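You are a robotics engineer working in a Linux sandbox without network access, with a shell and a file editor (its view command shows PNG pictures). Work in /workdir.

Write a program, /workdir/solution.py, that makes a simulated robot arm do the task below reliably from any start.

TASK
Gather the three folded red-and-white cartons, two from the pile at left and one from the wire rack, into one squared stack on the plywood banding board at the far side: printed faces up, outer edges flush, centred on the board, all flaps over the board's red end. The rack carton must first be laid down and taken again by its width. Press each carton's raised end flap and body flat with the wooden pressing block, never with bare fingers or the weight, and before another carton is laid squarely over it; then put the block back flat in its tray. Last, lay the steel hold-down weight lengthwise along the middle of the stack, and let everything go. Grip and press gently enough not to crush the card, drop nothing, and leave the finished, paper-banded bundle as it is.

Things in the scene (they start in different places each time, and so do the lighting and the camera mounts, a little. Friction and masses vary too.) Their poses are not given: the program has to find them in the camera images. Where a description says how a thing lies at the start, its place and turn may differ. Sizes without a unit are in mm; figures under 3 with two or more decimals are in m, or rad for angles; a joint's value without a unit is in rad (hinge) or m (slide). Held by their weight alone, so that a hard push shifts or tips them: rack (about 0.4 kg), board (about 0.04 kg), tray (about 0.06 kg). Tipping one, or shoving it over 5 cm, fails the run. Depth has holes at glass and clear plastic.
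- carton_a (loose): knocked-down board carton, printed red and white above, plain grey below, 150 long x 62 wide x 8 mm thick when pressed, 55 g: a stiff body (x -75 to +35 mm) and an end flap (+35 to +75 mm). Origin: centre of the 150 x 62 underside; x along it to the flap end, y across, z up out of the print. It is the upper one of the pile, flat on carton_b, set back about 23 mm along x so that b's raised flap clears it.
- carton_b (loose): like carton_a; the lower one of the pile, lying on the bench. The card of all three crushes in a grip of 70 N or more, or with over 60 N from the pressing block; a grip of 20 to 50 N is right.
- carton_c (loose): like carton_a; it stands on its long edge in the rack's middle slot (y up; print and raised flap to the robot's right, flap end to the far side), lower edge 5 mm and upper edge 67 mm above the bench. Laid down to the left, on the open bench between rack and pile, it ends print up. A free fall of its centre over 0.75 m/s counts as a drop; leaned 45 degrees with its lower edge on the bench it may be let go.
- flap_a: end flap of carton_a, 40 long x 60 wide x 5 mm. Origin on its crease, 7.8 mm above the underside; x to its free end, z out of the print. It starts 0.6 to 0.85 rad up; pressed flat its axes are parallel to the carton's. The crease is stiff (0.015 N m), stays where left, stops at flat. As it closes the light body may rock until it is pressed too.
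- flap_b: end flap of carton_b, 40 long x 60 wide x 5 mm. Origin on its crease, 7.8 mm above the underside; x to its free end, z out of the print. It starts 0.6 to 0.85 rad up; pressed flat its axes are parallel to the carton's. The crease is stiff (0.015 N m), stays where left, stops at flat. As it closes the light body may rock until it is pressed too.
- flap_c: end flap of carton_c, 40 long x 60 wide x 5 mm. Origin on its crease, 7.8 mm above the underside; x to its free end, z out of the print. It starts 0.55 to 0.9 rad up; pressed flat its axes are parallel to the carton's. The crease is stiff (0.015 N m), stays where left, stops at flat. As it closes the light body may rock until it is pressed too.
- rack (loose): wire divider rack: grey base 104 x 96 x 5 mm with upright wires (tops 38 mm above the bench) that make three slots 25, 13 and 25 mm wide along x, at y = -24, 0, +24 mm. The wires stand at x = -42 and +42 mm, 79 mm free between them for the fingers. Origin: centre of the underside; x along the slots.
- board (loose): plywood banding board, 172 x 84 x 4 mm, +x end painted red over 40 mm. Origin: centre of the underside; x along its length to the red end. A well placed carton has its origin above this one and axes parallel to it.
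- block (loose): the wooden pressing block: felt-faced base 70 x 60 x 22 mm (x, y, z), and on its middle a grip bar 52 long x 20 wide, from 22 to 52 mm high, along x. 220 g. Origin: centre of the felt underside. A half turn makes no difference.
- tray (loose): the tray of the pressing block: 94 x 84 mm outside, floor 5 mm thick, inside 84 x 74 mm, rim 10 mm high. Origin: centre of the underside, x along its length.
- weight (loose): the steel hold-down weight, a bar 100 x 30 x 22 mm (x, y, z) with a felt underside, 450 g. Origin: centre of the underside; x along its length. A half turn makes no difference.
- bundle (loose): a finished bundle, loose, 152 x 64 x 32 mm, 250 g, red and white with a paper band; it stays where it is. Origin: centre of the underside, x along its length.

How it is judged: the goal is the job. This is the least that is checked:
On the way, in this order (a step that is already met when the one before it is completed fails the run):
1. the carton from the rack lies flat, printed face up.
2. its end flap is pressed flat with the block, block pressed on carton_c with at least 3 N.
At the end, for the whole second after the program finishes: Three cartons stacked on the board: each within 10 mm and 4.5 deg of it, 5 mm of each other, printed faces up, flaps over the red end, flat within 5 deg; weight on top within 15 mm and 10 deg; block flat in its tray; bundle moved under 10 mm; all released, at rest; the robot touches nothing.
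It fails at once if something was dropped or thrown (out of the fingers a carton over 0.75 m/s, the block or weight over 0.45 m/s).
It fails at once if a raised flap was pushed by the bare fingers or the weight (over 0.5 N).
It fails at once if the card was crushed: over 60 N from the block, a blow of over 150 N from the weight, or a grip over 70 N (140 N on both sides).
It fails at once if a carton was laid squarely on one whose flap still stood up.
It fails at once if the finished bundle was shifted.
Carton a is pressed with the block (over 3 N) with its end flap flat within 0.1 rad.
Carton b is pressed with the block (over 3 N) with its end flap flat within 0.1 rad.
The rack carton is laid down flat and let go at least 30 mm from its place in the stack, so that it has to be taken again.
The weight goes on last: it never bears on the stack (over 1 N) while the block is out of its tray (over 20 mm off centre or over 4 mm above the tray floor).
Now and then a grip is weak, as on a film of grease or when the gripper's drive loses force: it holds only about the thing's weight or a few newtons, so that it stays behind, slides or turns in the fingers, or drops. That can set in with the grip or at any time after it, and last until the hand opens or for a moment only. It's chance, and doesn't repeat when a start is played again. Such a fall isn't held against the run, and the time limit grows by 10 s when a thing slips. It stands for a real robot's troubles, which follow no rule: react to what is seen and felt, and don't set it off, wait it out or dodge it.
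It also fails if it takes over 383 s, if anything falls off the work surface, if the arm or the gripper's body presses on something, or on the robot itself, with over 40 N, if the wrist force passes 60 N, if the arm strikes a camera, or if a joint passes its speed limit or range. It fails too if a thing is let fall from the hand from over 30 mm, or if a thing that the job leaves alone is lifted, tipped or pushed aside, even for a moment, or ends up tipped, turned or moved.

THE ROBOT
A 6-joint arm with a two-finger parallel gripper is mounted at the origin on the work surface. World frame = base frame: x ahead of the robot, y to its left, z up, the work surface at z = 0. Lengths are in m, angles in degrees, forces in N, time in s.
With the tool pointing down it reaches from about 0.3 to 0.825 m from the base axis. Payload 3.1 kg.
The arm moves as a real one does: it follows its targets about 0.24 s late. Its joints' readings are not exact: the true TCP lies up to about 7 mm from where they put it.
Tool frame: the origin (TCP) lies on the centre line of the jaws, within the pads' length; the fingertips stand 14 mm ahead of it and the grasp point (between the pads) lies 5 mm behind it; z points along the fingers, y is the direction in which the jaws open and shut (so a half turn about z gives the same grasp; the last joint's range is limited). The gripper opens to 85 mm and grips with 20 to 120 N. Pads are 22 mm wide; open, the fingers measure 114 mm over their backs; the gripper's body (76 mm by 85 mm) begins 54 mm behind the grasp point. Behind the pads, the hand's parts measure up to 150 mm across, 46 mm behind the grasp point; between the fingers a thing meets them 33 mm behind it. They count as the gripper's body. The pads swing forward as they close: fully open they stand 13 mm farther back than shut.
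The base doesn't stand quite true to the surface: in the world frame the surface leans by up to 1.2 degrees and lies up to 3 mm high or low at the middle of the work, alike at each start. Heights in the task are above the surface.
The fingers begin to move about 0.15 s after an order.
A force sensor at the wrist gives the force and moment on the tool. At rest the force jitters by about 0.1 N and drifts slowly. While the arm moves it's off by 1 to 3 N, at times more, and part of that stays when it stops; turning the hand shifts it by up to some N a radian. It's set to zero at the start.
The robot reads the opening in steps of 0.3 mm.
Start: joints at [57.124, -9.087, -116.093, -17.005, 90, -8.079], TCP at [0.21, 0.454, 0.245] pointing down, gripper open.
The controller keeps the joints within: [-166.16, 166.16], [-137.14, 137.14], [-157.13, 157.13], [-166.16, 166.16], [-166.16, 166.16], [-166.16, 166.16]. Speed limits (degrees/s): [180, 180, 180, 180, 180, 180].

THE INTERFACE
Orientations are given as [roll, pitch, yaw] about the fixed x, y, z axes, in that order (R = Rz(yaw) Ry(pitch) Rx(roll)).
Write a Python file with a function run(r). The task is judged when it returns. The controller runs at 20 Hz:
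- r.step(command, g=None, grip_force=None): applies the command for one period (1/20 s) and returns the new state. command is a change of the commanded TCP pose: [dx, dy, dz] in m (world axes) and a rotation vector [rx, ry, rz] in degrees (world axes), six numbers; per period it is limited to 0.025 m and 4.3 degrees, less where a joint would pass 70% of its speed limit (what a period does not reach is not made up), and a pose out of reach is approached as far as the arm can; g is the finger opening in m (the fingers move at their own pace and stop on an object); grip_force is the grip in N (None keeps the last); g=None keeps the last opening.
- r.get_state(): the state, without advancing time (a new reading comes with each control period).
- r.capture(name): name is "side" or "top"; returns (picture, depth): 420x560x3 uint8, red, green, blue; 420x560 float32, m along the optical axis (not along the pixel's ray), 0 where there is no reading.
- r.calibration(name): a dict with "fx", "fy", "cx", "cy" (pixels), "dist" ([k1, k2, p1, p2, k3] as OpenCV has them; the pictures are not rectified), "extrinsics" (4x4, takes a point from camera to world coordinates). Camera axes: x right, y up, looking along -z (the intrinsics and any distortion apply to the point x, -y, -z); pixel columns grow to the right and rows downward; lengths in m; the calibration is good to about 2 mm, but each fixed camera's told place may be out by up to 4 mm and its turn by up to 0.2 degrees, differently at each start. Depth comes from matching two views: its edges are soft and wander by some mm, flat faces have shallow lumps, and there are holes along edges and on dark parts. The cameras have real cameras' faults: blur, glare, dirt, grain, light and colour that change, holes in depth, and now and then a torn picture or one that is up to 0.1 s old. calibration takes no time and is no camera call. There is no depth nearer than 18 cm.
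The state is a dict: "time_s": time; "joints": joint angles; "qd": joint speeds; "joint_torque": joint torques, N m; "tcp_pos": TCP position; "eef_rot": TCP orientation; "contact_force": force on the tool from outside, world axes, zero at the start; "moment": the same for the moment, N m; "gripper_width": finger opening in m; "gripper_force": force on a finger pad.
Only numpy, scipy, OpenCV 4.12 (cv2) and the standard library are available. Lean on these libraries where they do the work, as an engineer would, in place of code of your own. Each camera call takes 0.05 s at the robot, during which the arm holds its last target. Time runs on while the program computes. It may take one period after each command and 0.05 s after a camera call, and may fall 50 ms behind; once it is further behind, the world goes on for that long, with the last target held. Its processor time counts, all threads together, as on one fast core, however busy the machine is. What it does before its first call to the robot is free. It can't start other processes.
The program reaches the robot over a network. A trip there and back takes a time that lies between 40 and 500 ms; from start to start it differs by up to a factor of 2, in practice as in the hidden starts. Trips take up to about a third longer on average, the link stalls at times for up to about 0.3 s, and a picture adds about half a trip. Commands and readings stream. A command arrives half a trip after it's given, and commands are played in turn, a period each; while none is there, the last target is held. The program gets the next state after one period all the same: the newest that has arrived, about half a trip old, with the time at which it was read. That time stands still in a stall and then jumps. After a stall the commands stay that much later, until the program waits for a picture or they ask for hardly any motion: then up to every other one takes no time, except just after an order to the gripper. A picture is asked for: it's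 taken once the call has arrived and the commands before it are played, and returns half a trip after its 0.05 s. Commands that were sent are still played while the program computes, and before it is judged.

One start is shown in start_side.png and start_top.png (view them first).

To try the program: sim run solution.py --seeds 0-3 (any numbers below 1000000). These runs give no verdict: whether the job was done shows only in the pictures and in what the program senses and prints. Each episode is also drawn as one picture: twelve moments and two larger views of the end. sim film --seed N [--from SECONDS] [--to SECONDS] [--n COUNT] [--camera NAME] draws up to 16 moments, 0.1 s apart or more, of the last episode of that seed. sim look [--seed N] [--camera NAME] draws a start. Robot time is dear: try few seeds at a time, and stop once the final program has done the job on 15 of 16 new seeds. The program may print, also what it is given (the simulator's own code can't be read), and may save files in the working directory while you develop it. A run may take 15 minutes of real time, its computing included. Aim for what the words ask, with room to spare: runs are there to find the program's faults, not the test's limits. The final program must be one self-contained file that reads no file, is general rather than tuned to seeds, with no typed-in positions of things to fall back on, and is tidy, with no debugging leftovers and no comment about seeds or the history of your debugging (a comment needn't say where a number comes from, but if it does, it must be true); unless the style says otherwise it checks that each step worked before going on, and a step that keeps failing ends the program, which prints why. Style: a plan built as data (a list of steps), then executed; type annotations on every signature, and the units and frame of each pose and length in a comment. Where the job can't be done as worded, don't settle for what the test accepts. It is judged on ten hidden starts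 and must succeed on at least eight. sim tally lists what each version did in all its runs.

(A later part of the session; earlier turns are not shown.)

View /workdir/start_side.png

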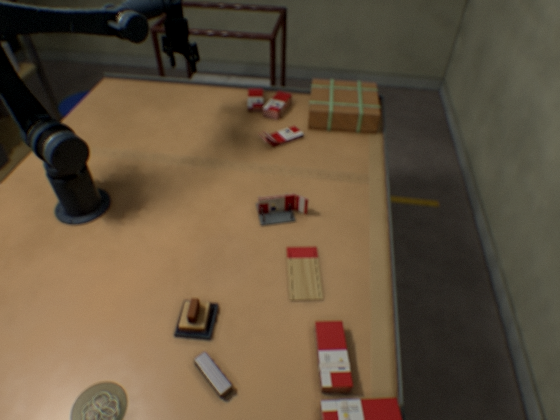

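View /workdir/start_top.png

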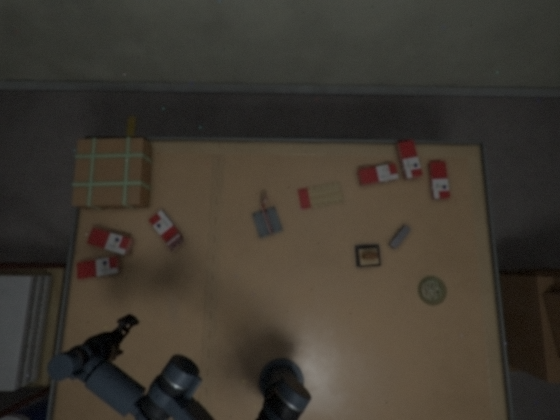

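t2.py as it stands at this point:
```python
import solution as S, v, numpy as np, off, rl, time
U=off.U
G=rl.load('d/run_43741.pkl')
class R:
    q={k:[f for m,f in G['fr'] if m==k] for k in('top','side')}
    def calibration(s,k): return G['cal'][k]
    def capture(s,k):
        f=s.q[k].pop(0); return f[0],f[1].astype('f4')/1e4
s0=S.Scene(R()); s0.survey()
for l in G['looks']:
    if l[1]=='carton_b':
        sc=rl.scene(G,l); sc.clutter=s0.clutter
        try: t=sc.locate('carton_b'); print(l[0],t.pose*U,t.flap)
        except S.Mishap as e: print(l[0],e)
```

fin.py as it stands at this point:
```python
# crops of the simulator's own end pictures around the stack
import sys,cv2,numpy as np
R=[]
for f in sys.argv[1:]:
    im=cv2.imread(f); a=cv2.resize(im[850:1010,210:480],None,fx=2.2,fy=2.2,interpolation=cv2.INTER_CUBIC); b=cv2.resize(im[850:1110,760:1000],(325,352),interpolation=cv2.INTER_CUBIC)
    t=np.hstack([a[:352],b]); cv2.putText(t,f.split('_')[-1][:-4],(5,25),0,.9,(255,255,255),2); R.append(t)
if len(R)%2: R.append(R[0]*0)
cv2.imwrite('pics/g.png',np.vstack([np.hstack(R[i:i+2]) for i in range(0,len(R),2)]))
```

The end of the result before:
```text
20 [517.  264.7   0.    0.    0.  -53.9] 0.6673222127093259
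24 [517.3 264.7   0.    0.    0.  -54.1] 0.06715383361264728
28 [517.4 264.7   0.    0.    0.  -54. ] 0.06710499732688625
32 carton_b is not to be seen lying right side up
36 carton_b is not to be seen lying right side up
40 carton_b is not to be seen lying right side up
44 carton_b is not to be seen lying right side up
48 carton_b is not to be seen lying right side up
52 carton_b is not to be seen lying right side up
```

```bash
cd /workdir && cat >> t2.py <<'E'
import cv2
l=[l for l in G['looks'] if l[1]=='carton_b'][3]
sc=rl.scene(G,l); sc.clutter=s0.clutter
print({k:(t.pose*U).round(1).tolist() for k,t in sc.things.items()})
s_=S.search
def s1(*a,**k):
    r=s_(*a,**k); print('   search',[(round(c,2),(p*U)[[0,1,5]].round().tolist()) for c,p in r]); return r
S.search=s1
c_=S.Scene.confirm
def c1(self,g,free=False):
    t=S.refine(g,self.others(g.name),self.cameras,free); print(' conf',g.pose*U,free,'->',t.pose*U,round(t.flap,2),1e3*S.misfit(t,self.others(g.name),self.cameras)); return c_(self,g,free)
S.Scene.confirm=c1
print(sc.find(sc.things['carton_b']))
b=sc.things['carton_b']
for dx in(-.02,-.03,-.04,-.05): sc.confirm(S.Thing('carton_b',S.shifted(b.pose,x=dx),0.0))
cv2.imwrite('pics/v.png',np.hstack([off.tile(sc,'carton_b',c) for c in sc.cameras]))
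E
python3 t2.py | tail -n +10
```

View /workdir/pics/v.png

```text
{'carton_b': [697.3, 110.5, 12.0, 0.0, 0.0, 106.6], 'carton_a': [698.4, 109.0, 4.0, 0.0, 0.0, 107.9], 'rack': [442.8, -4.2, 0.0, 0.0, 0.0, 37.5], 'carton_c': [403.4, 116.1, 0.0, 0.0, 0.0, 12.7], 'tray': [574.8, -327.4, 0.0, 0.0, 0.0, -72.4], 'block': [574.6, -328.9, 5.0, 0.0, 0.0, -72.0], 'weight': [455.9, -257.6, 0.0, 0.0, 0.0, -141.1], 'board': [699.2, 109.8, 0.0, 0.0, 0.0, 108.6]}
   search [(0.34, [716.0, 68.0, 116.0]), (0.5, [728.0, 32.0, -68.0]), (0.63, [748.0, 36.0, -60.0])]
 conf [716.   68.   12.1   1.6   0.2 116. ] True -> [712.   67.6  13.7  -0.2  -2.2 111.5] -0.58 0.8417589049305604
 conf [728.   32.   12.3  -2.5   0.  -68. ] True -> [731.8  28.3  13.4 -12.2  -3.5 -63.3] -1.92 3.07814536457527
 conf [748.   36.    9.5 -10.3   0.6 -60. ] True -> [732.3  29.6  12.  -12.3  -0.8 -60.3] -1.0 3.7260447726320587
None
 conf [703.   91.3  12.    0.    0.  106.6] False -> [712.3  67.8  12.    0.    0.  111. ] 0.02 0.5689981573849372
 conf [705.8  81.7  12.    0.    0.  106.6] False -> [712.3  67.8  12.    0.    0.  111. ] 0.02 0.5685013781304132
 conf [708.7  72.2  12.    0.    0.  106.6] False -> [712.3  67.8  12.    0.    0.  111. ] 0.02 0.5688447997894784
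 conf [711.5  62.6  12.    0.    0.  106.6] False -> [712.3  67.8  12.    0.    0.  111. ] 0.02 0.5692166160755933
```

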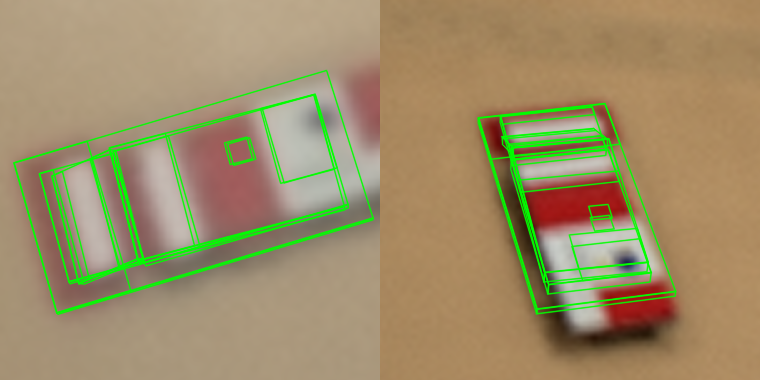

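```bash
cd /workdir && cat >> t2.py <<'E'
print('real case'); sc.things['carton_b']=S.Thing('carton_b',b.pose,0.07); t=sc.locate('carton_b'); print(t.pose*U,t.flap)
E
python3 t2.py | tail -n 7; python3 mk.py; rm d/run_*; sim run dbg.py --seeds 108 > o5.txt; cut -c1-200 o5.txt; sim tally | tail -1
```

```text
 conf [711.5  62.6  12.    0.    0.  106.6] False -> [712.3  67.8  12.    0.    0.  111. ] 0.02 0.5692166160755933
real case
 conf [697.3 110.5  12.    0.    0.  106.6] False -> [697.3 110.5  12.    0.    0.  106.6] -0.55 1.0285009900711395
   search [(0.25, [712.0, 64.0, 112.0]), (0.66, [700.0, 116.0, -84.0]), (0.66, [728.0, 40.0, -76.0])]
 conf [712.   64.   12.2   2.7  -0.2 112. ] True -> [712.   67.2  13.7   0.2  -1.7 111.4] -0.1 0.9233463182845864
 conf [712.   67.2  12.    0.    0.  111.4] False -> [712.3  67.8  12.    0.    0.  111. ] 0.02 0.566456820819966
[712.3  67.8  12.    0.    0.  111. ] 0.021454044887306276
seed 108: ran (233.22 s, 4.89 s of it while the program computed)
  peaks (forces smoothed over 0.04 s; joint_speed as a share of its limit): {'wrist_N': 31.82, 'joint_speed': 0.46}
  printed:
      bias [0. 0.] plane [-13.   -9.   11.1]
      18 feel 6.8s dz=-6.8 None
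      bias [0. 0.] plane [-13.   -9.   11.3]
      26 feel 3.8s dz=-4.4 None
      bias [0. 0.] plane [-12.9  -9.2  11.3]
      34 feel 4.5s dz=-3.4 None
      bias [0. 0.] plane [-14.1 -10.4  12.1]
       35 s  done: feel the height of the bench
      51 feel 4.9s dz=1.0 carton_a
      59 carton_a [696.  110.3   4.    0.    0.  104.8] d=[2.1 0.1 0.1] flap 0.88 mis 1.0
      bias [-1.6 -0.5] plane [-14.1 -10.4  12.1]
      59 board [694.3 109.2   0.    0.    0.  104.4] d=[ 0.4 -1.1 -0.3] flap 0.00 mis 1.0
       59 s  done: put the pile's upper carton on the board
      59 carton_c [455.7  11.9  36.   90.    0.   37.4] d=[-0.   0.  -0.1] flap 0.64 mis 1.3
      75 feel 6.6s dz=-0.5 carton_c
      82 carton_c [400.2 143.8   0.    0.    0.   10.3] d=[ 0.2 -6.2 -0.2] flap 0.59 mis 0.8
       82 s  done: lay the rack carton down
      82 block [ 577.9 -328.1    5.     0.     0.   -70.3] d=[-0.2  0.   0.2] flap 0.00 mis 0.7
      82 carton_a [695.9 110.3   4.    0.    0.  104.9] d=[-0.  -0.   0.1] flap 0.87 mis 0.6
      82 carton_b [518.  265.3   0.    0.    0.  -54.5] d=[ 1.5  1.5 -3.5] flap 0.66 mis 0.9
      82 tray [ 574.7 -327.2    0.     0.     0.   -72.3] d=[0.  0.  0.1] flap 0.00 mis 2.1
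      99 feel 5.6s dz=0.4 block
      105 feel 2.8s dz=-0.2 block
      116 feel 7.6s dz=0.4 block
      123 feel 3.0s dz=-0.0 block
      137 feel 11.1s dz=0.6 block
      144 feel 3.6s dz=-0.1 block
      155 feel 6.4s dz=0.3 block
      164 block [ 574.8 -328.8    5.     0.     0.   -73.3] d=[ 0.  -1.6 -0.9] flap 0.00 mis 0.8
      164 carton_a [694.9 109.9   4.    0.    0.  105. ] d=[-1.  -0.4  0.1] flap 0.04 mis 0.9
      164 carton_b [518.1 265.2   0.    0.    0.  -54.4] d=[ 0.2 -0.1  0.1] flap 0.07 mis 0.9
      164 carton_c [399.5 143.6   0.    0.    0.   10.3] d=[-0.7 -0.2 -0.1] flap 0.02 mis 0.7
      164 s  done: press the three cartons flat
      164 tray [ 574.8 -327.5    0.     0.     0.   -72.4] d=[ 0.1 -0.3 -0.1] flap 0.00 mis 1.5
      164 s  done: put the block back in its tray
      164 board [693.4 108.    0.    0.    0.  104.1] d=[-0.9 -1.2 -0.3] flap 0.00 mis 0.5
      164 s  done: square the bottom carton on the board
      178 feel 4.7s dz=1.0 carton_b
      186 carton_b [695.6 108.9  12.    0.    0.  105.4] d=[ 0.7 -0.9  0.4] flap 0.02 mis 0.8
      bias [-1.8 -0.3] plane [-14.1 -10.4  12.1]
      186 s  done: stack the pile's lower carton
      186 carton_c [399.5 143.5   0.    0.    0.   10.2] d=[ 0. -0. -0.] flap 0.03 mis 0.6
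      199 feel 4.7s dz=0.6 carton_c
      207 carton_c [695.4 109.9  20.    0.    0.  105.7] d=[0.2 0.5 0.5] flap 0.01 mis 0.8
      bias [-1.8 -0.4] plane [-14.1 -10.4  12.1]
      207 s  done: stack the rack carton
      207 weight [ 455.7 -257.7    0.     0.     0.  -141.2] d=[-0.1 -0.1 -0.1] flap 0.00 mis 1.6
      224 feel 6.1s dz=0.4 weight
      231 weight [695.2 109.8  28.    0.    0.  -74.7] d=[-0.2 -0.1 -0.4] flap 0.00 mis 1.3
      231 s  done: lay the weight on the stack
      231 carton_c [696.4 109.7  20.    0.    0.  105.6] d=[ 1.  -0.1 -0.1] flap -0.01 mis 0.7
      231 tray [ 574.8 -327.6    0.     0.     0.   -72.5] d=[-0. -0. -0.] flap 0.00 mis 1.5
      231 block [ 574.7 -328.9    5.     0.     0.   -73.1] d=[-0.1 -0.1  0.2] flap 0.00 mis 0.7
      231 s  done: check the finished work
    peakF [25, 16, 31, 10, 6, 9, 8, 9, 10, 11, 10, 8, 9, 9, 8] grip 38
    d/run_43741.pkl
seed 108 drawn, picture: /workdir/pics/film_45_108.png
1 run
The program as it stands hasn't run.
```

```bash
cd /workdir && diff prev.py solution.py; awk 'length>120' solution.py; python3 -m pyflakes solution.py 2>&1 | head; grep -n -i "seed\|debug" solution.py; sed -n 334,380p solution.py; sim tally | tail -2
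```

View /workdir/pics/film_45_108.png

```text
14a15
> from itertools import accumulate
511a513
>     LOWEST_FLAP = -0.35  # rad; a flap stops at flat, so a fit far below that has gone astray
582c584,585
<             if name in ("board", "tray"):  # never gripped, mostly covered: it can only have been nudged
---
>             in_rack = self.things[name].tilt > np.pi / 4 and name not in self.lost
>             if in_rack or name in ("board", "tray"):  # not gripped, hard to see: it can only have been nudged
596c599,600
<         return thing if misfit(thing, others, self.cameras) < self.MAX_MISFIT + 0.09 * tall else None
---
>         fits = misfit(thing, others, self.cameras) < self.MAX_MISFIT + 0.09 * tall
>         return thing if fits and thing.flap > self.LOWEST_FLAP else None
644a649,650
> JOINT_SPEED = np.radians(85)  # rad/s at most, well below where the controller starts to drop motion
> ASTRAY = 0.002  # m, a free hand that stays further than this from its target has lost some motion
737,738c743,744
<     def tick(self, pose: Array) -> None:
<         """One control period towards the pose (bench frame)."""
---
>     def solve(self, joints: Array, pose: Array) -> Array:
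>         """The true joint angles (rad), near the given ones, that put the hand at the pose (bench frame)."""
741,742c747,753
<             tool, jacobian = kinematics(self.joints)
<             self.joints = self.joints + np.linalg.solve(jacobian, twist(tool, goal))
---
>             tool, jacobian = kinematics(joints)
>             joints = joints + np.linalg.solve(jacobian, twist(tool, goal))
>         return joints
> 
>     def tick(self, pose: Array) -> None:
>         """One control period towards the pose (bench frame)."""
>         self.joints = self.solve(self.joints, pose)
754c765
<     def wait_for(self, condition: Callable[[], bool], seconds: float) -> None:
---
>     def wait_for(self, condition: Callable[[], bool], seconds: float) -> bool:
758c769,770
<                 return
---
>                 return True
>         return False
760,761c772,781
<     def settle(self) -> None:
<         self.wait_for(lambda: np.linalg.norm(self.measured[:3] - self.pose[:3]) < 0.0008, 2.0)
---
>     def settle(self, distance: float = 0.0008) -> bool:
>         """Wait until the hand is within distance (m) of its target; whether it got there."""
>         return self.wait_for(lambda: np.linalg.norm(self.measured[:3] - self.pose[:3]) < distance, 2.0)
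> 
>     def check_target(self) -> None:
>         """With the hand free and at rest: if the controller has dropped any motion, go on from where it is."""
>         if not self.settle(ASTRAY):
>             print("the arm is not where it was sent: going on from where it is")
>             self.joints = np.radians(self.state["joints"]) - self.encoder_error
>             self.sent, self.pose = kinematics(self.joints + self.encoder_error)[0], self.measured
764,767c784,791
<         """Run along path(0 to 1), starting and stopping softly."""
<         count = int(np.ceil(seconds / PERIOD))
<         for i in range(1, count + 1):
<             self.tick(path((1 - np.cos(np.pi * i / count)) / 2))
---
>         """Run along path(0 to 1), starting and stopping softly; take longer if a joint would be too fast."""
>         def poses(count: int) -> Iterable[Array]:
>             return map(path, (1 - np.cos(np.pi * np.arange(1, count + 1) / count)) / 2)
> 
>         strides = np.diff(list(accumulate(poses(12), self.solve, initial=self.joints)), axis=0)
>         seconds = max(seconds, len(strides) * np.abs(strides).max() / JOINT_SPEED)
>         for pose in poses(int(np.ceil(seconds / PERIOD))):
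>             self.tick(pose)
916a941
>         self.arm.check_target()
1051c1076
<         between = np.mean([self.scene.things[name].pose[:2] for name in ("rack", "carton_a")], axis=0)
---
>         between = np.mean([self.scene.things[name].pose[:2] for name in ("rack", "carton_b")], axis=0)
1072c1097
<         self.arm.move(at_height(self.arm.pose, z) - pose_of(roll=LEAN), CARRY)
---
>         self.arm.move(with_wrist(np.r_[self.arm.pose[:2], z, hand[ROLL:]], wrist_angle(hand)), CARRY)
1242d1266
<     Step("lay the rack carton down", Job.lay_down, Job.is_laid_down),
1243a1268
>     Step("lay the rack carton down", Job.lay_down, Job.is_laid_down),
@dataclass(frozen=True)
class Drawing:
    """One thing as a camera should see it, over n pixels."""
    opacity: Array  # (n,)
    height: Array  # (n,), m, bench frame, times opacity
    regions: Array  # (k, n), the cover of each region of one colour


class Window:
    """The pixels around one thing in one camera, to be compared with drawings of it."""

    def __init__(self, camera: Camera, thing: Thing, others: Sequence[Thing]) -> None:
        self.camera = camera
        outline = camera.project(np.concatenate([face.corners for face in faces_of(thing)]))
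        mask = np.zeros(camera.depth.shape, np.uint8)
        cv2.fillConvexPoly(mask, cv2.convexHull(outline.round().astype(np.int32)), 1)
        rows, columns = np.nonzero(cv2.dilate(mask, np.ones((9, 9), np.uint8)))
        self.pixels = np.array([columns, rows, np.ones(len(rows))], np.float32)
        self.usable = len(rows) > 200
        if not self.usable:
            return
        self.height = apply(camera.frame, camera.rays[rows, columns] * camera.depth[rows, columns, None])[:, 2]
        self.has_depth = np.isfinite(self.height)
        near = sorted((other for other in others if np.linalg.norm(other.pose[:2] - thing.pose[:2]) < 0.18),
                      key=lambda other: other.top)
        self.under = [self.draw(other) for other in near if other.top <= thing.top + 0.002]
        self.over = [self.draw(other) for other in near if other.top > thing.top + 0.002]
        offsets = self.pixels[:2] - self.pixels[:2].mean(1, keepdims=True)
        self.shading = np.vstack([self.pixels[2:], offsets / np.abs(offsets).max()])
        # Shadows change the colour along the bench's own, so that direction counts for little.
        bench = np.median(camera.colour[max(rows.min() - 20, 0):rows.max() + 20,
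                                        max(columns.min() - 20, 0):columns.max() + 20].reshape(-1, 3), axis=0)
        along = bench / np.linalg.norm(bench)
        self.colour = camera.colour[rows, columns] / bench.mean() @ (np.eye(3) - 0.8 * np.outer(along, along))

    def draw(self, thing: Thing) -> Drawing:
        """Draw the faces that are turned to the camera, their edges blurred as the lens blurs them."""
        faces, eye = faces_of(thing), self.camera.frame[:3, 3]
        shown = [i for i, face in enumerate(faces) if normal_of(face) @ (eye - face.corners[0]) > 0.02]
        corners = np.array([faces[i].corners for i in shown])
        quads = self.camera.project(corners)
        along = np.roll(quads, -1, axis=1) - quads
        inward = along[..., ::-1] * [1, -1] / np.linalg.norm(along, axis=2, keepdims=True)
        lines = np.dstack([inward, -(inward * quads).sum(2)]).astype(np.float32)
        inside = lines @ self.pixels  # (face, edge, pixel), pixels from the edge
        soft = np.tanh(inside * np.float32(0.85 / BLUR[self.camera.name]))
        cover = np.maximum(soft[:, 0] + soft[:, 2], 0) * np.maximum(soft[:, 1] + soft[:, 3], 0) / 4
version 13, dbg.py: 1 runs, on seeds 108; peak wrist force 32 N, highest fall 4 mm, largest shift of a thing to be left alone 1 mm
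The program as it stands hasn't run.
```

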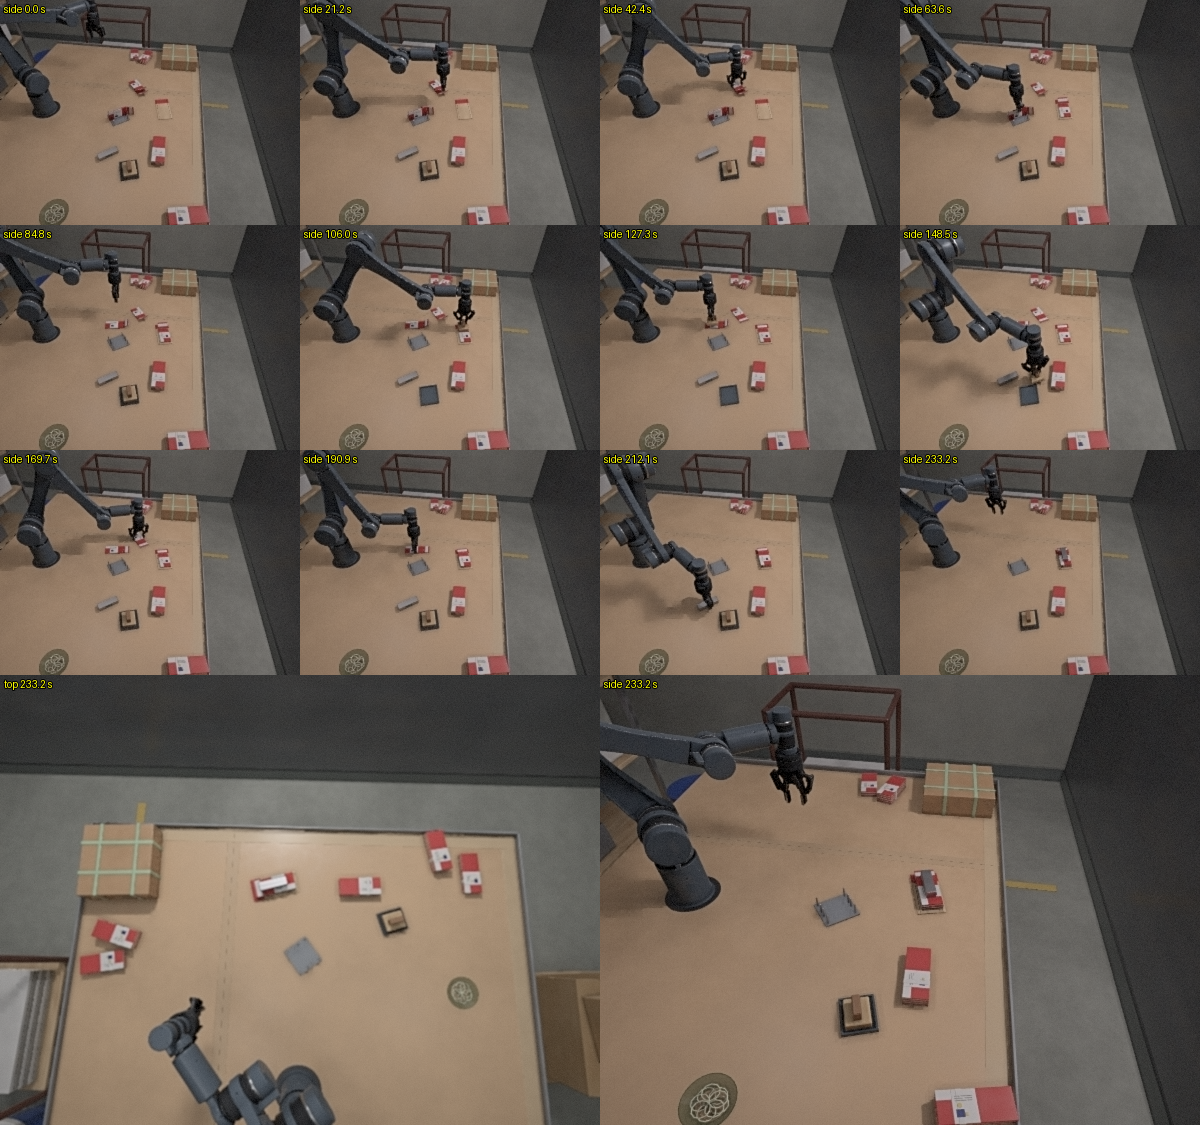

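```bash
cd /workdir && md5sum solution.py && sim run solution.py --seeds 200-207 > g1.txt; grep -v "done: [^c]" g1.txt | cut -c1-170; sim tally | tail -1; python3 fin.py $(grep -o "/workdir/pics/film.*png" g1.txt)
```

View /workdir/pics/g.png

```text
c02b58971e9c02ee0936eb144d1d1396  solution.py
seed 200: ran (226.2 s, 3.4 s of it while the program computed)
  peaks (forces smoothed over 0.04 s; joint_speed as a share of its limit): {'wrist_N': 23.92, 'joint_speed': 0.44}
  printed:
      224 s  done: check the finished work
seed 201: ran (252.85 s, 4.77 s of it while the program computed)
  peaks (forces smoothed over 0.04 s; joint_speed as a share of its limit): {'wrist_N': 27.39, 'joint_speed': 0.44}
  printed:
      177 s  mishap: carton_b slipped out of the fingers
      251 s  done: check the finished work
seed 202: stopped at 403.01 s: out of time (403.01 s, 5.09 s of it while the program computed)
  peaks (forces smoothed over 0.04 s; joint_speed as a share of its limit): {'wrist_N': 25.59, 'joint_speed': 0.42}
  printed:
    the block has shifted in the fingers: taking it afresh
    the block has shifted in the fingers: taking it afresh
      172 s  mishap: the block met no resistance
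      282 s  mishap: the block met no resistance
    the block has shifted in the fingers: taking it afresh
      403 s  mishap: the block met no resistance
seed 203: ran (239.77 s, 4.62 s of it while the program computed)
  peaks (forces smoothed over 0.04 s; joint_speed as a share of its limit): {'wrist_N': 23.93, 'joint_speed': 0.46}
  printed:
       37 s  mishap: carton_a slipped out of the fingers
      238 s  done: check the finished work
seed 204: ran (246.65 s, 6.32 s of it while the program computed)
  peaks (forces smoothed over 0.04 s; joint_speed as a share of its limit): {'wrist_N': 28.82, 'joint_speed': 0.45}
  printed:
      213 s  mishap: weight slipped out of the fingers
      245 s  done: check the finished work
seed 205: ran (225.67 s, 4.4 s of it while the program computed)
  peaks (forces smoothed over 0.04 s; joint_speed as a share of its limit): {'wrist_N': 25.85, 'joint_speed': 0.39}
  printed:
      172 s  mishap: carton_c slipped out of the fingers
      224 s  done: check the finished work
seed 206: ran (238.62 s, 5.07 s of it while the program computed)
  peaks (forces smoothed over 0.04 s; joint_speed as a share of its limit): {'wrist_N': 24.91, 'joint_speed': 0.46}
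  printed:
      237 s  done: check the finished work
seed 207: ran (256.95 s, 4.98 s of it while the program computed)
  peaks (forces smoothed over 0.04 s; joint_speed as a share of its limit): {'wrist_N': 24.98, 'joint_speed': 0.44}
  printed:
    the block has shifted in the fingers: taking it afresh
      186 s  mishap: carton_b slipped out of the fingers
      255 s  done: check the finished work
seed 200 drawn, picture: /workdir/pics/film_53_200.png
seed 201 drawn, picture: /workdir/pics/film_53_201.png
seed 202 drawn, picture: /workdir/pics/film_53_202.png
seed 203 drawn, picture: /workdir/pics/film_53_203.png
seed 204 drawn, picture: /workdir/pics/film_53_204.png
seed 205 drawn, picture: /workdir/pics/film_53_205.png
seed 206 drawn, picture: /workdir/pics/film_53_206.png
seed 207 drawn, picture: /workdir/pics/film_53_207.png
8 run
version 14, solution.py as it stands: 8 runs, on seeds 200-207; peak wrist force 29 N, highest fall 16 mm, largest shift of a thing to be left alone 0 mm
```

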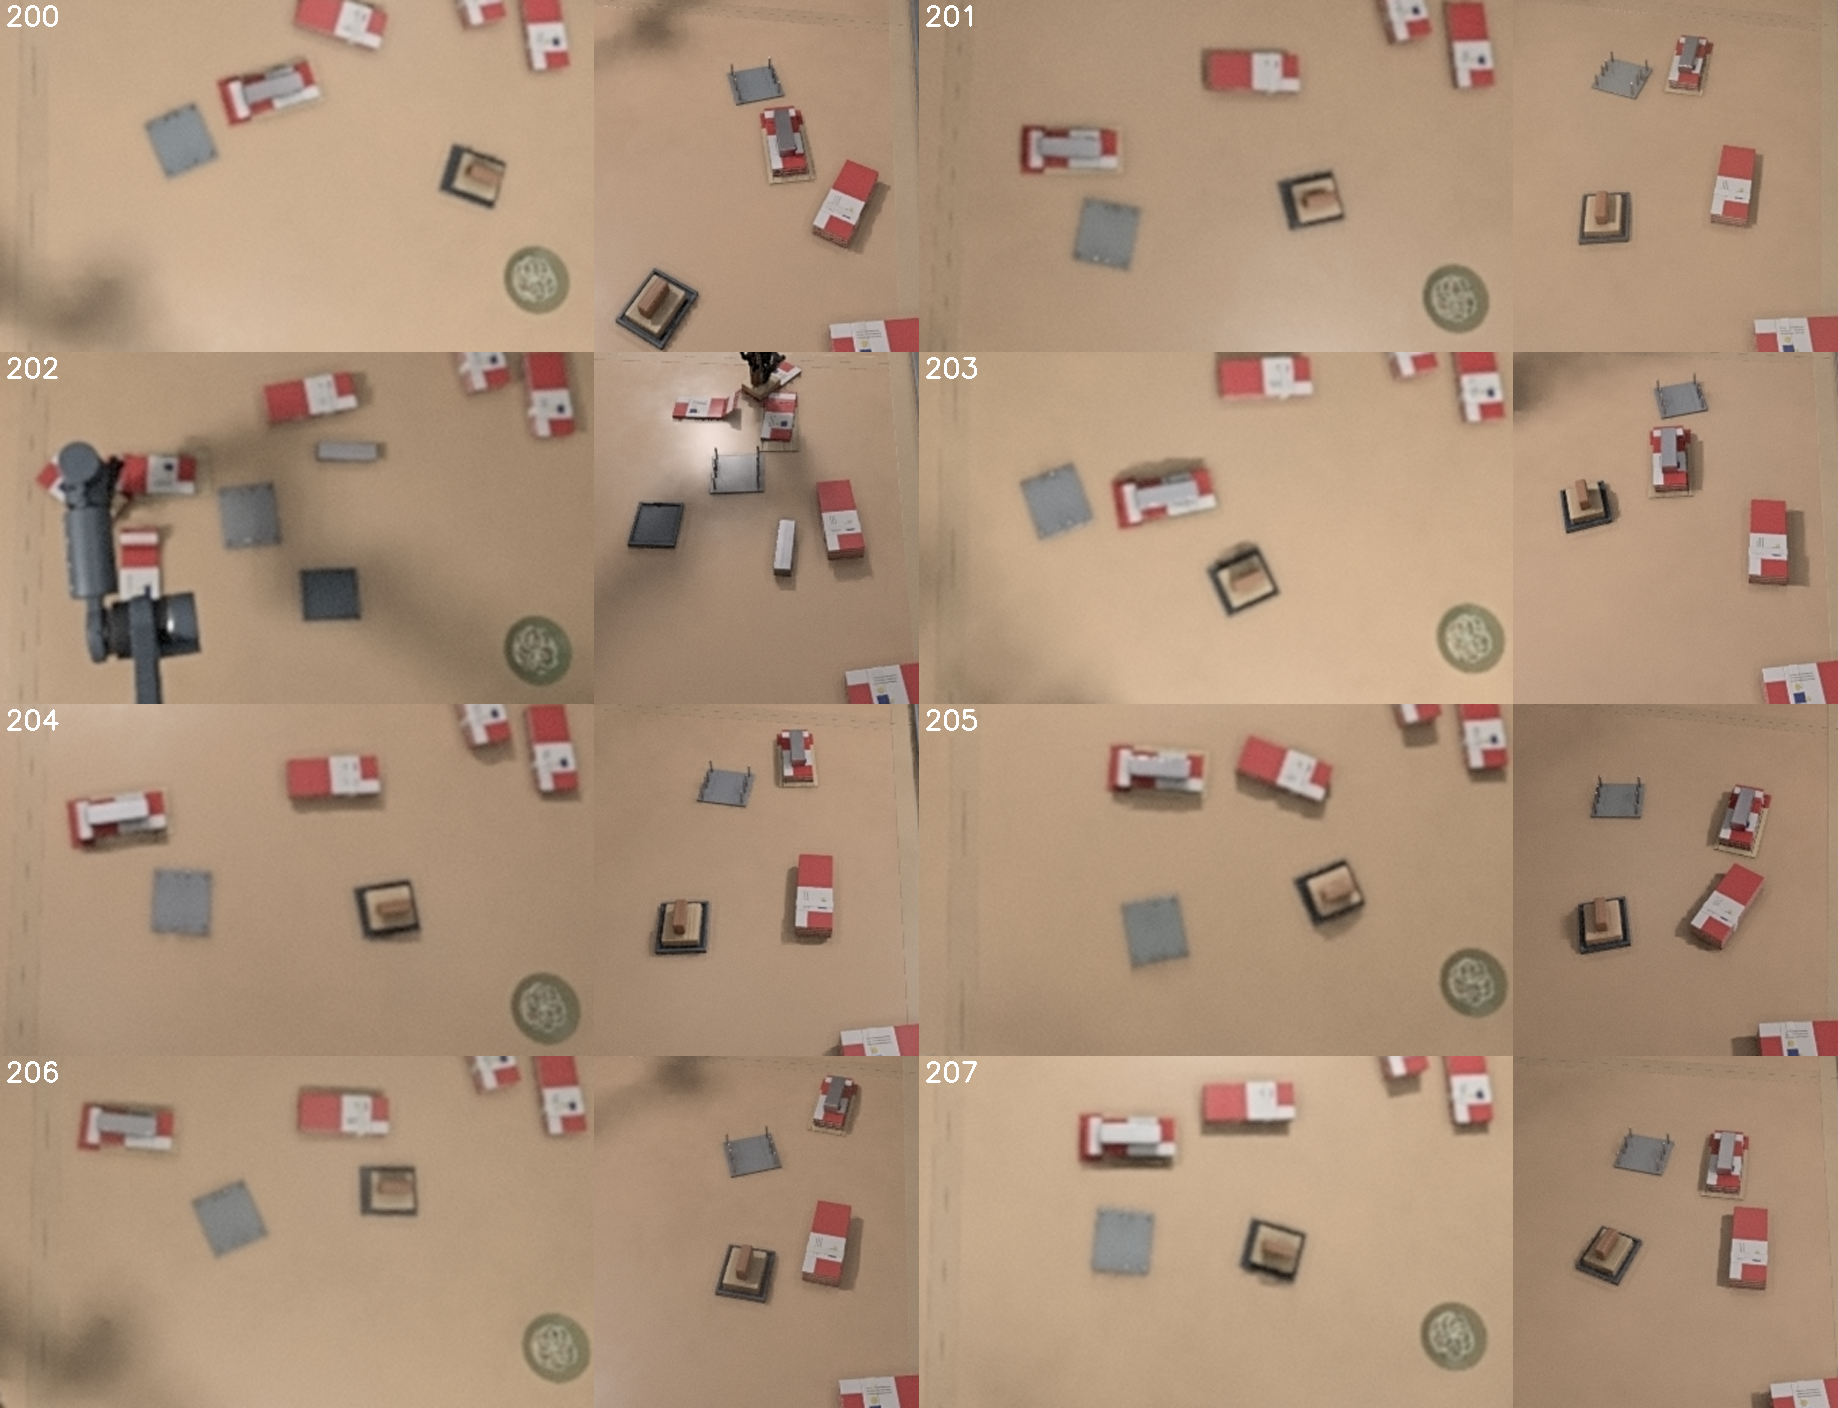

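```bash
cd /workdir && awk '/seed 202: stop/,/seed 203: ran/' g1.txt | cut -c1-160; sim film --seed 202 --from 85 --to 180 --n 16 --camera side
```

```text
seed 202: stopped at 403.01 s: out of time (403.01 s, 5.09 s of it while the program computed)
  peaks (forces smoothed over 0.04 s; joint_speed as a share of its limit): {'wrist_N': 25.59, 'joint_speed': 0.42}
  printed:
       30 s  done: feel the height of the bench
       51 s  done: put the pile's upper carton on the board
       73 s  done: lay the rack carton down
    the block has shifted in the fingers: taking it afresh
    the block has shifted in the fingers: taking it afresh
      172 s  mishap: the block met no resistance
      282 s  mishap: the block met no resistance
    the block has shifted in the fingers: taking it afresh
      403 s  mishap: the block met no resistance
seed 203: ran (239.77 s, 4.62 s of it while the program computed)
picture: /workdir/pics/part_1_202.png
```

View /workdir/pics/part_1_202.png

```bash
cd /workdir && python3 mk.py && cat >> dbg.py <<'E'
_w=Arm.tick
def _stop(self,pose):
    if _t()>190: raise Failure('dev stop')
    _w(self,pose)
Arm.tick=_stop
E
rm -f d/run_*; sim run dbg.py --seeds 202 > o6.txt; cut -c1-200 o6.txt
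```

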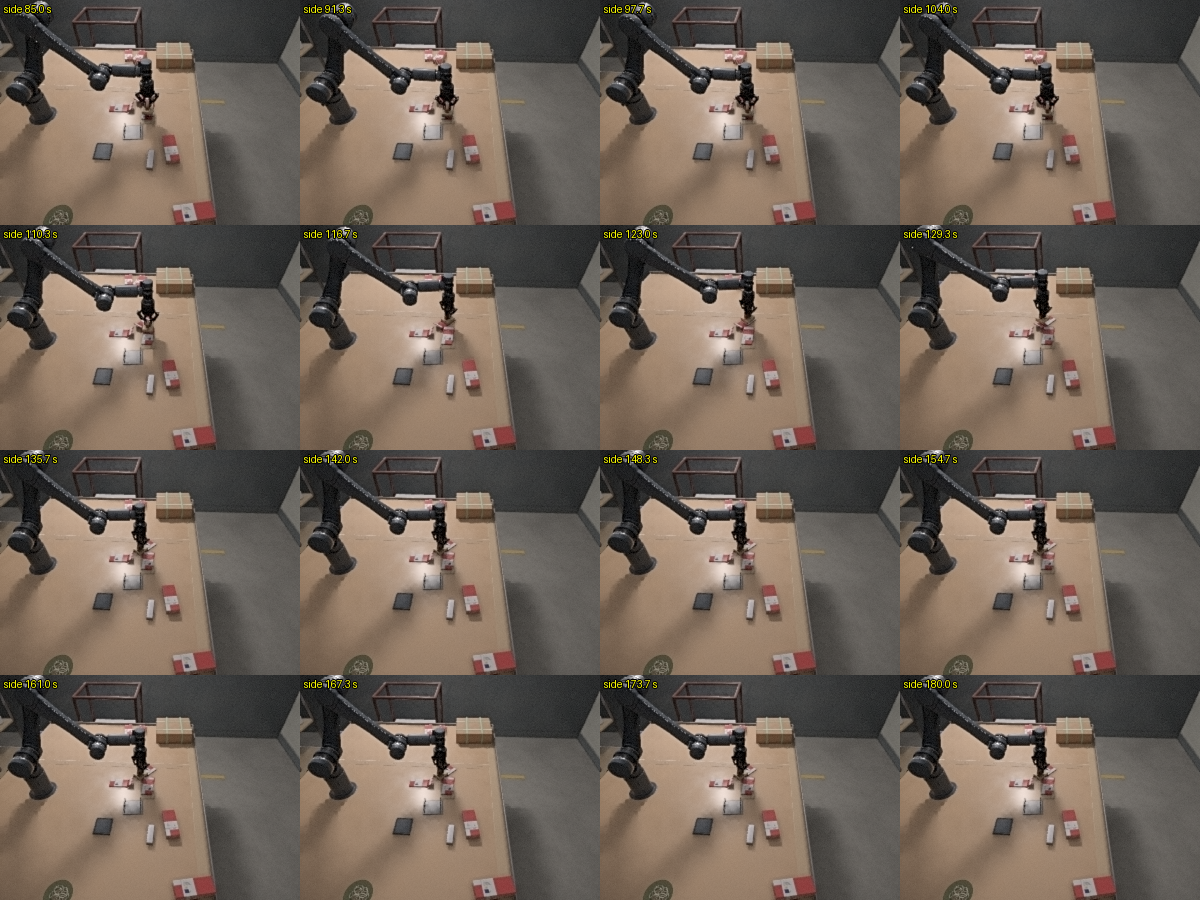

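```text
seed 202: ran (191.74 s, 3.44 s of it while the program computed)
  peaks (forces smoothed over 0.04 s; joint_speed as a share of its limit): {'wrist_N': 21.97, 'joint_speed': 0.39}
  printed:
      bias [0. 0.] plane [-11.6  -9.8  12.2]
      15 feel 6.2s dz=-8.4 None
      bias [0. 0.] plane [-11.6  -9.8  10.8]
      23 feel 4.1s dz=-4.5 None
      bias [0. 0.] plane [-11.5  -9.8  10.8]
      30 feel 4.3s dz=-3.7 None
      bias [0. 0.] plane [-13.  -10.6  11.6]
       30 s  done: feel the height of the bench
      46 feel 4.8s dz=1.1 carton_a
      52 carton_a [616.1  72.1   4.    0.    0.   89. ] d=[ 1.6  0.5 -0.4] flap 0.79 mis 1.0
      bias [-1.3 -0.2] plane [-13.  -10.6  11.6]
      52 board [614.5  71.6   0.    0.    0.   89.4] d=[0. 0. 0.] flap 0.00 mis 2.5
       52 s  done: put the pile's upper carton on the board
      52 carton_c [568.  -92.7  36.   90.    0.    6.5] d=[0.1 0.3 0.3] flap 0.78 mis 5.1
      67 feel 4.6s dz=-0.1 carton_c
      73 carton_c [459.5  83.7   0.    0.    0.    1.1] d=[-0.5 -6.3  0. ] flap 0.72 mis 0.8
       73 s  done: lay the rack carton down
      73 block [ 417.  -231.6    5.     0.     0.   -86.5] d=[-0.1 -0.  -0.1] flap 0.00 mis 1.3
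      73 carton_a [616.2  72.1   4.    0.    0.   89. ] d=[ 0.1 -0.  -0.1] flap 0.79 mis 0.8
      73 carton_b [ 586.5  185.4    0.3   -2.9   -0.8 -126.3] d=[-25.1 -93.6 -37.3] flap -0.16 mis 3.8
      73 tray [ 421.1 -231.     0.     0.     0.   -88.4] d=[ 0.1 -0.1  0.1] flap 0.00 mis 2.3
      91 feel 6.4s dz=-0.0 block
      96 feel 2.2s dz=0.2 block
      104 feel 5.3s dz=1.6 block
    the block has shifted in the fingers: taking it afresh
      114 feel 5.2s dz=0.7 block
      160 feel 42.1s dz=None block
      160 s  mishap: the block met no resistance
    stopped: dev stop
    peakF [20, 21, 19, 10, 5, 8, 10, 10, 10, 12] grip 38
    d/run_43043.pkl
seed 202 drawn, picture: /workdir/pics/film_54_202.png
1 run
```

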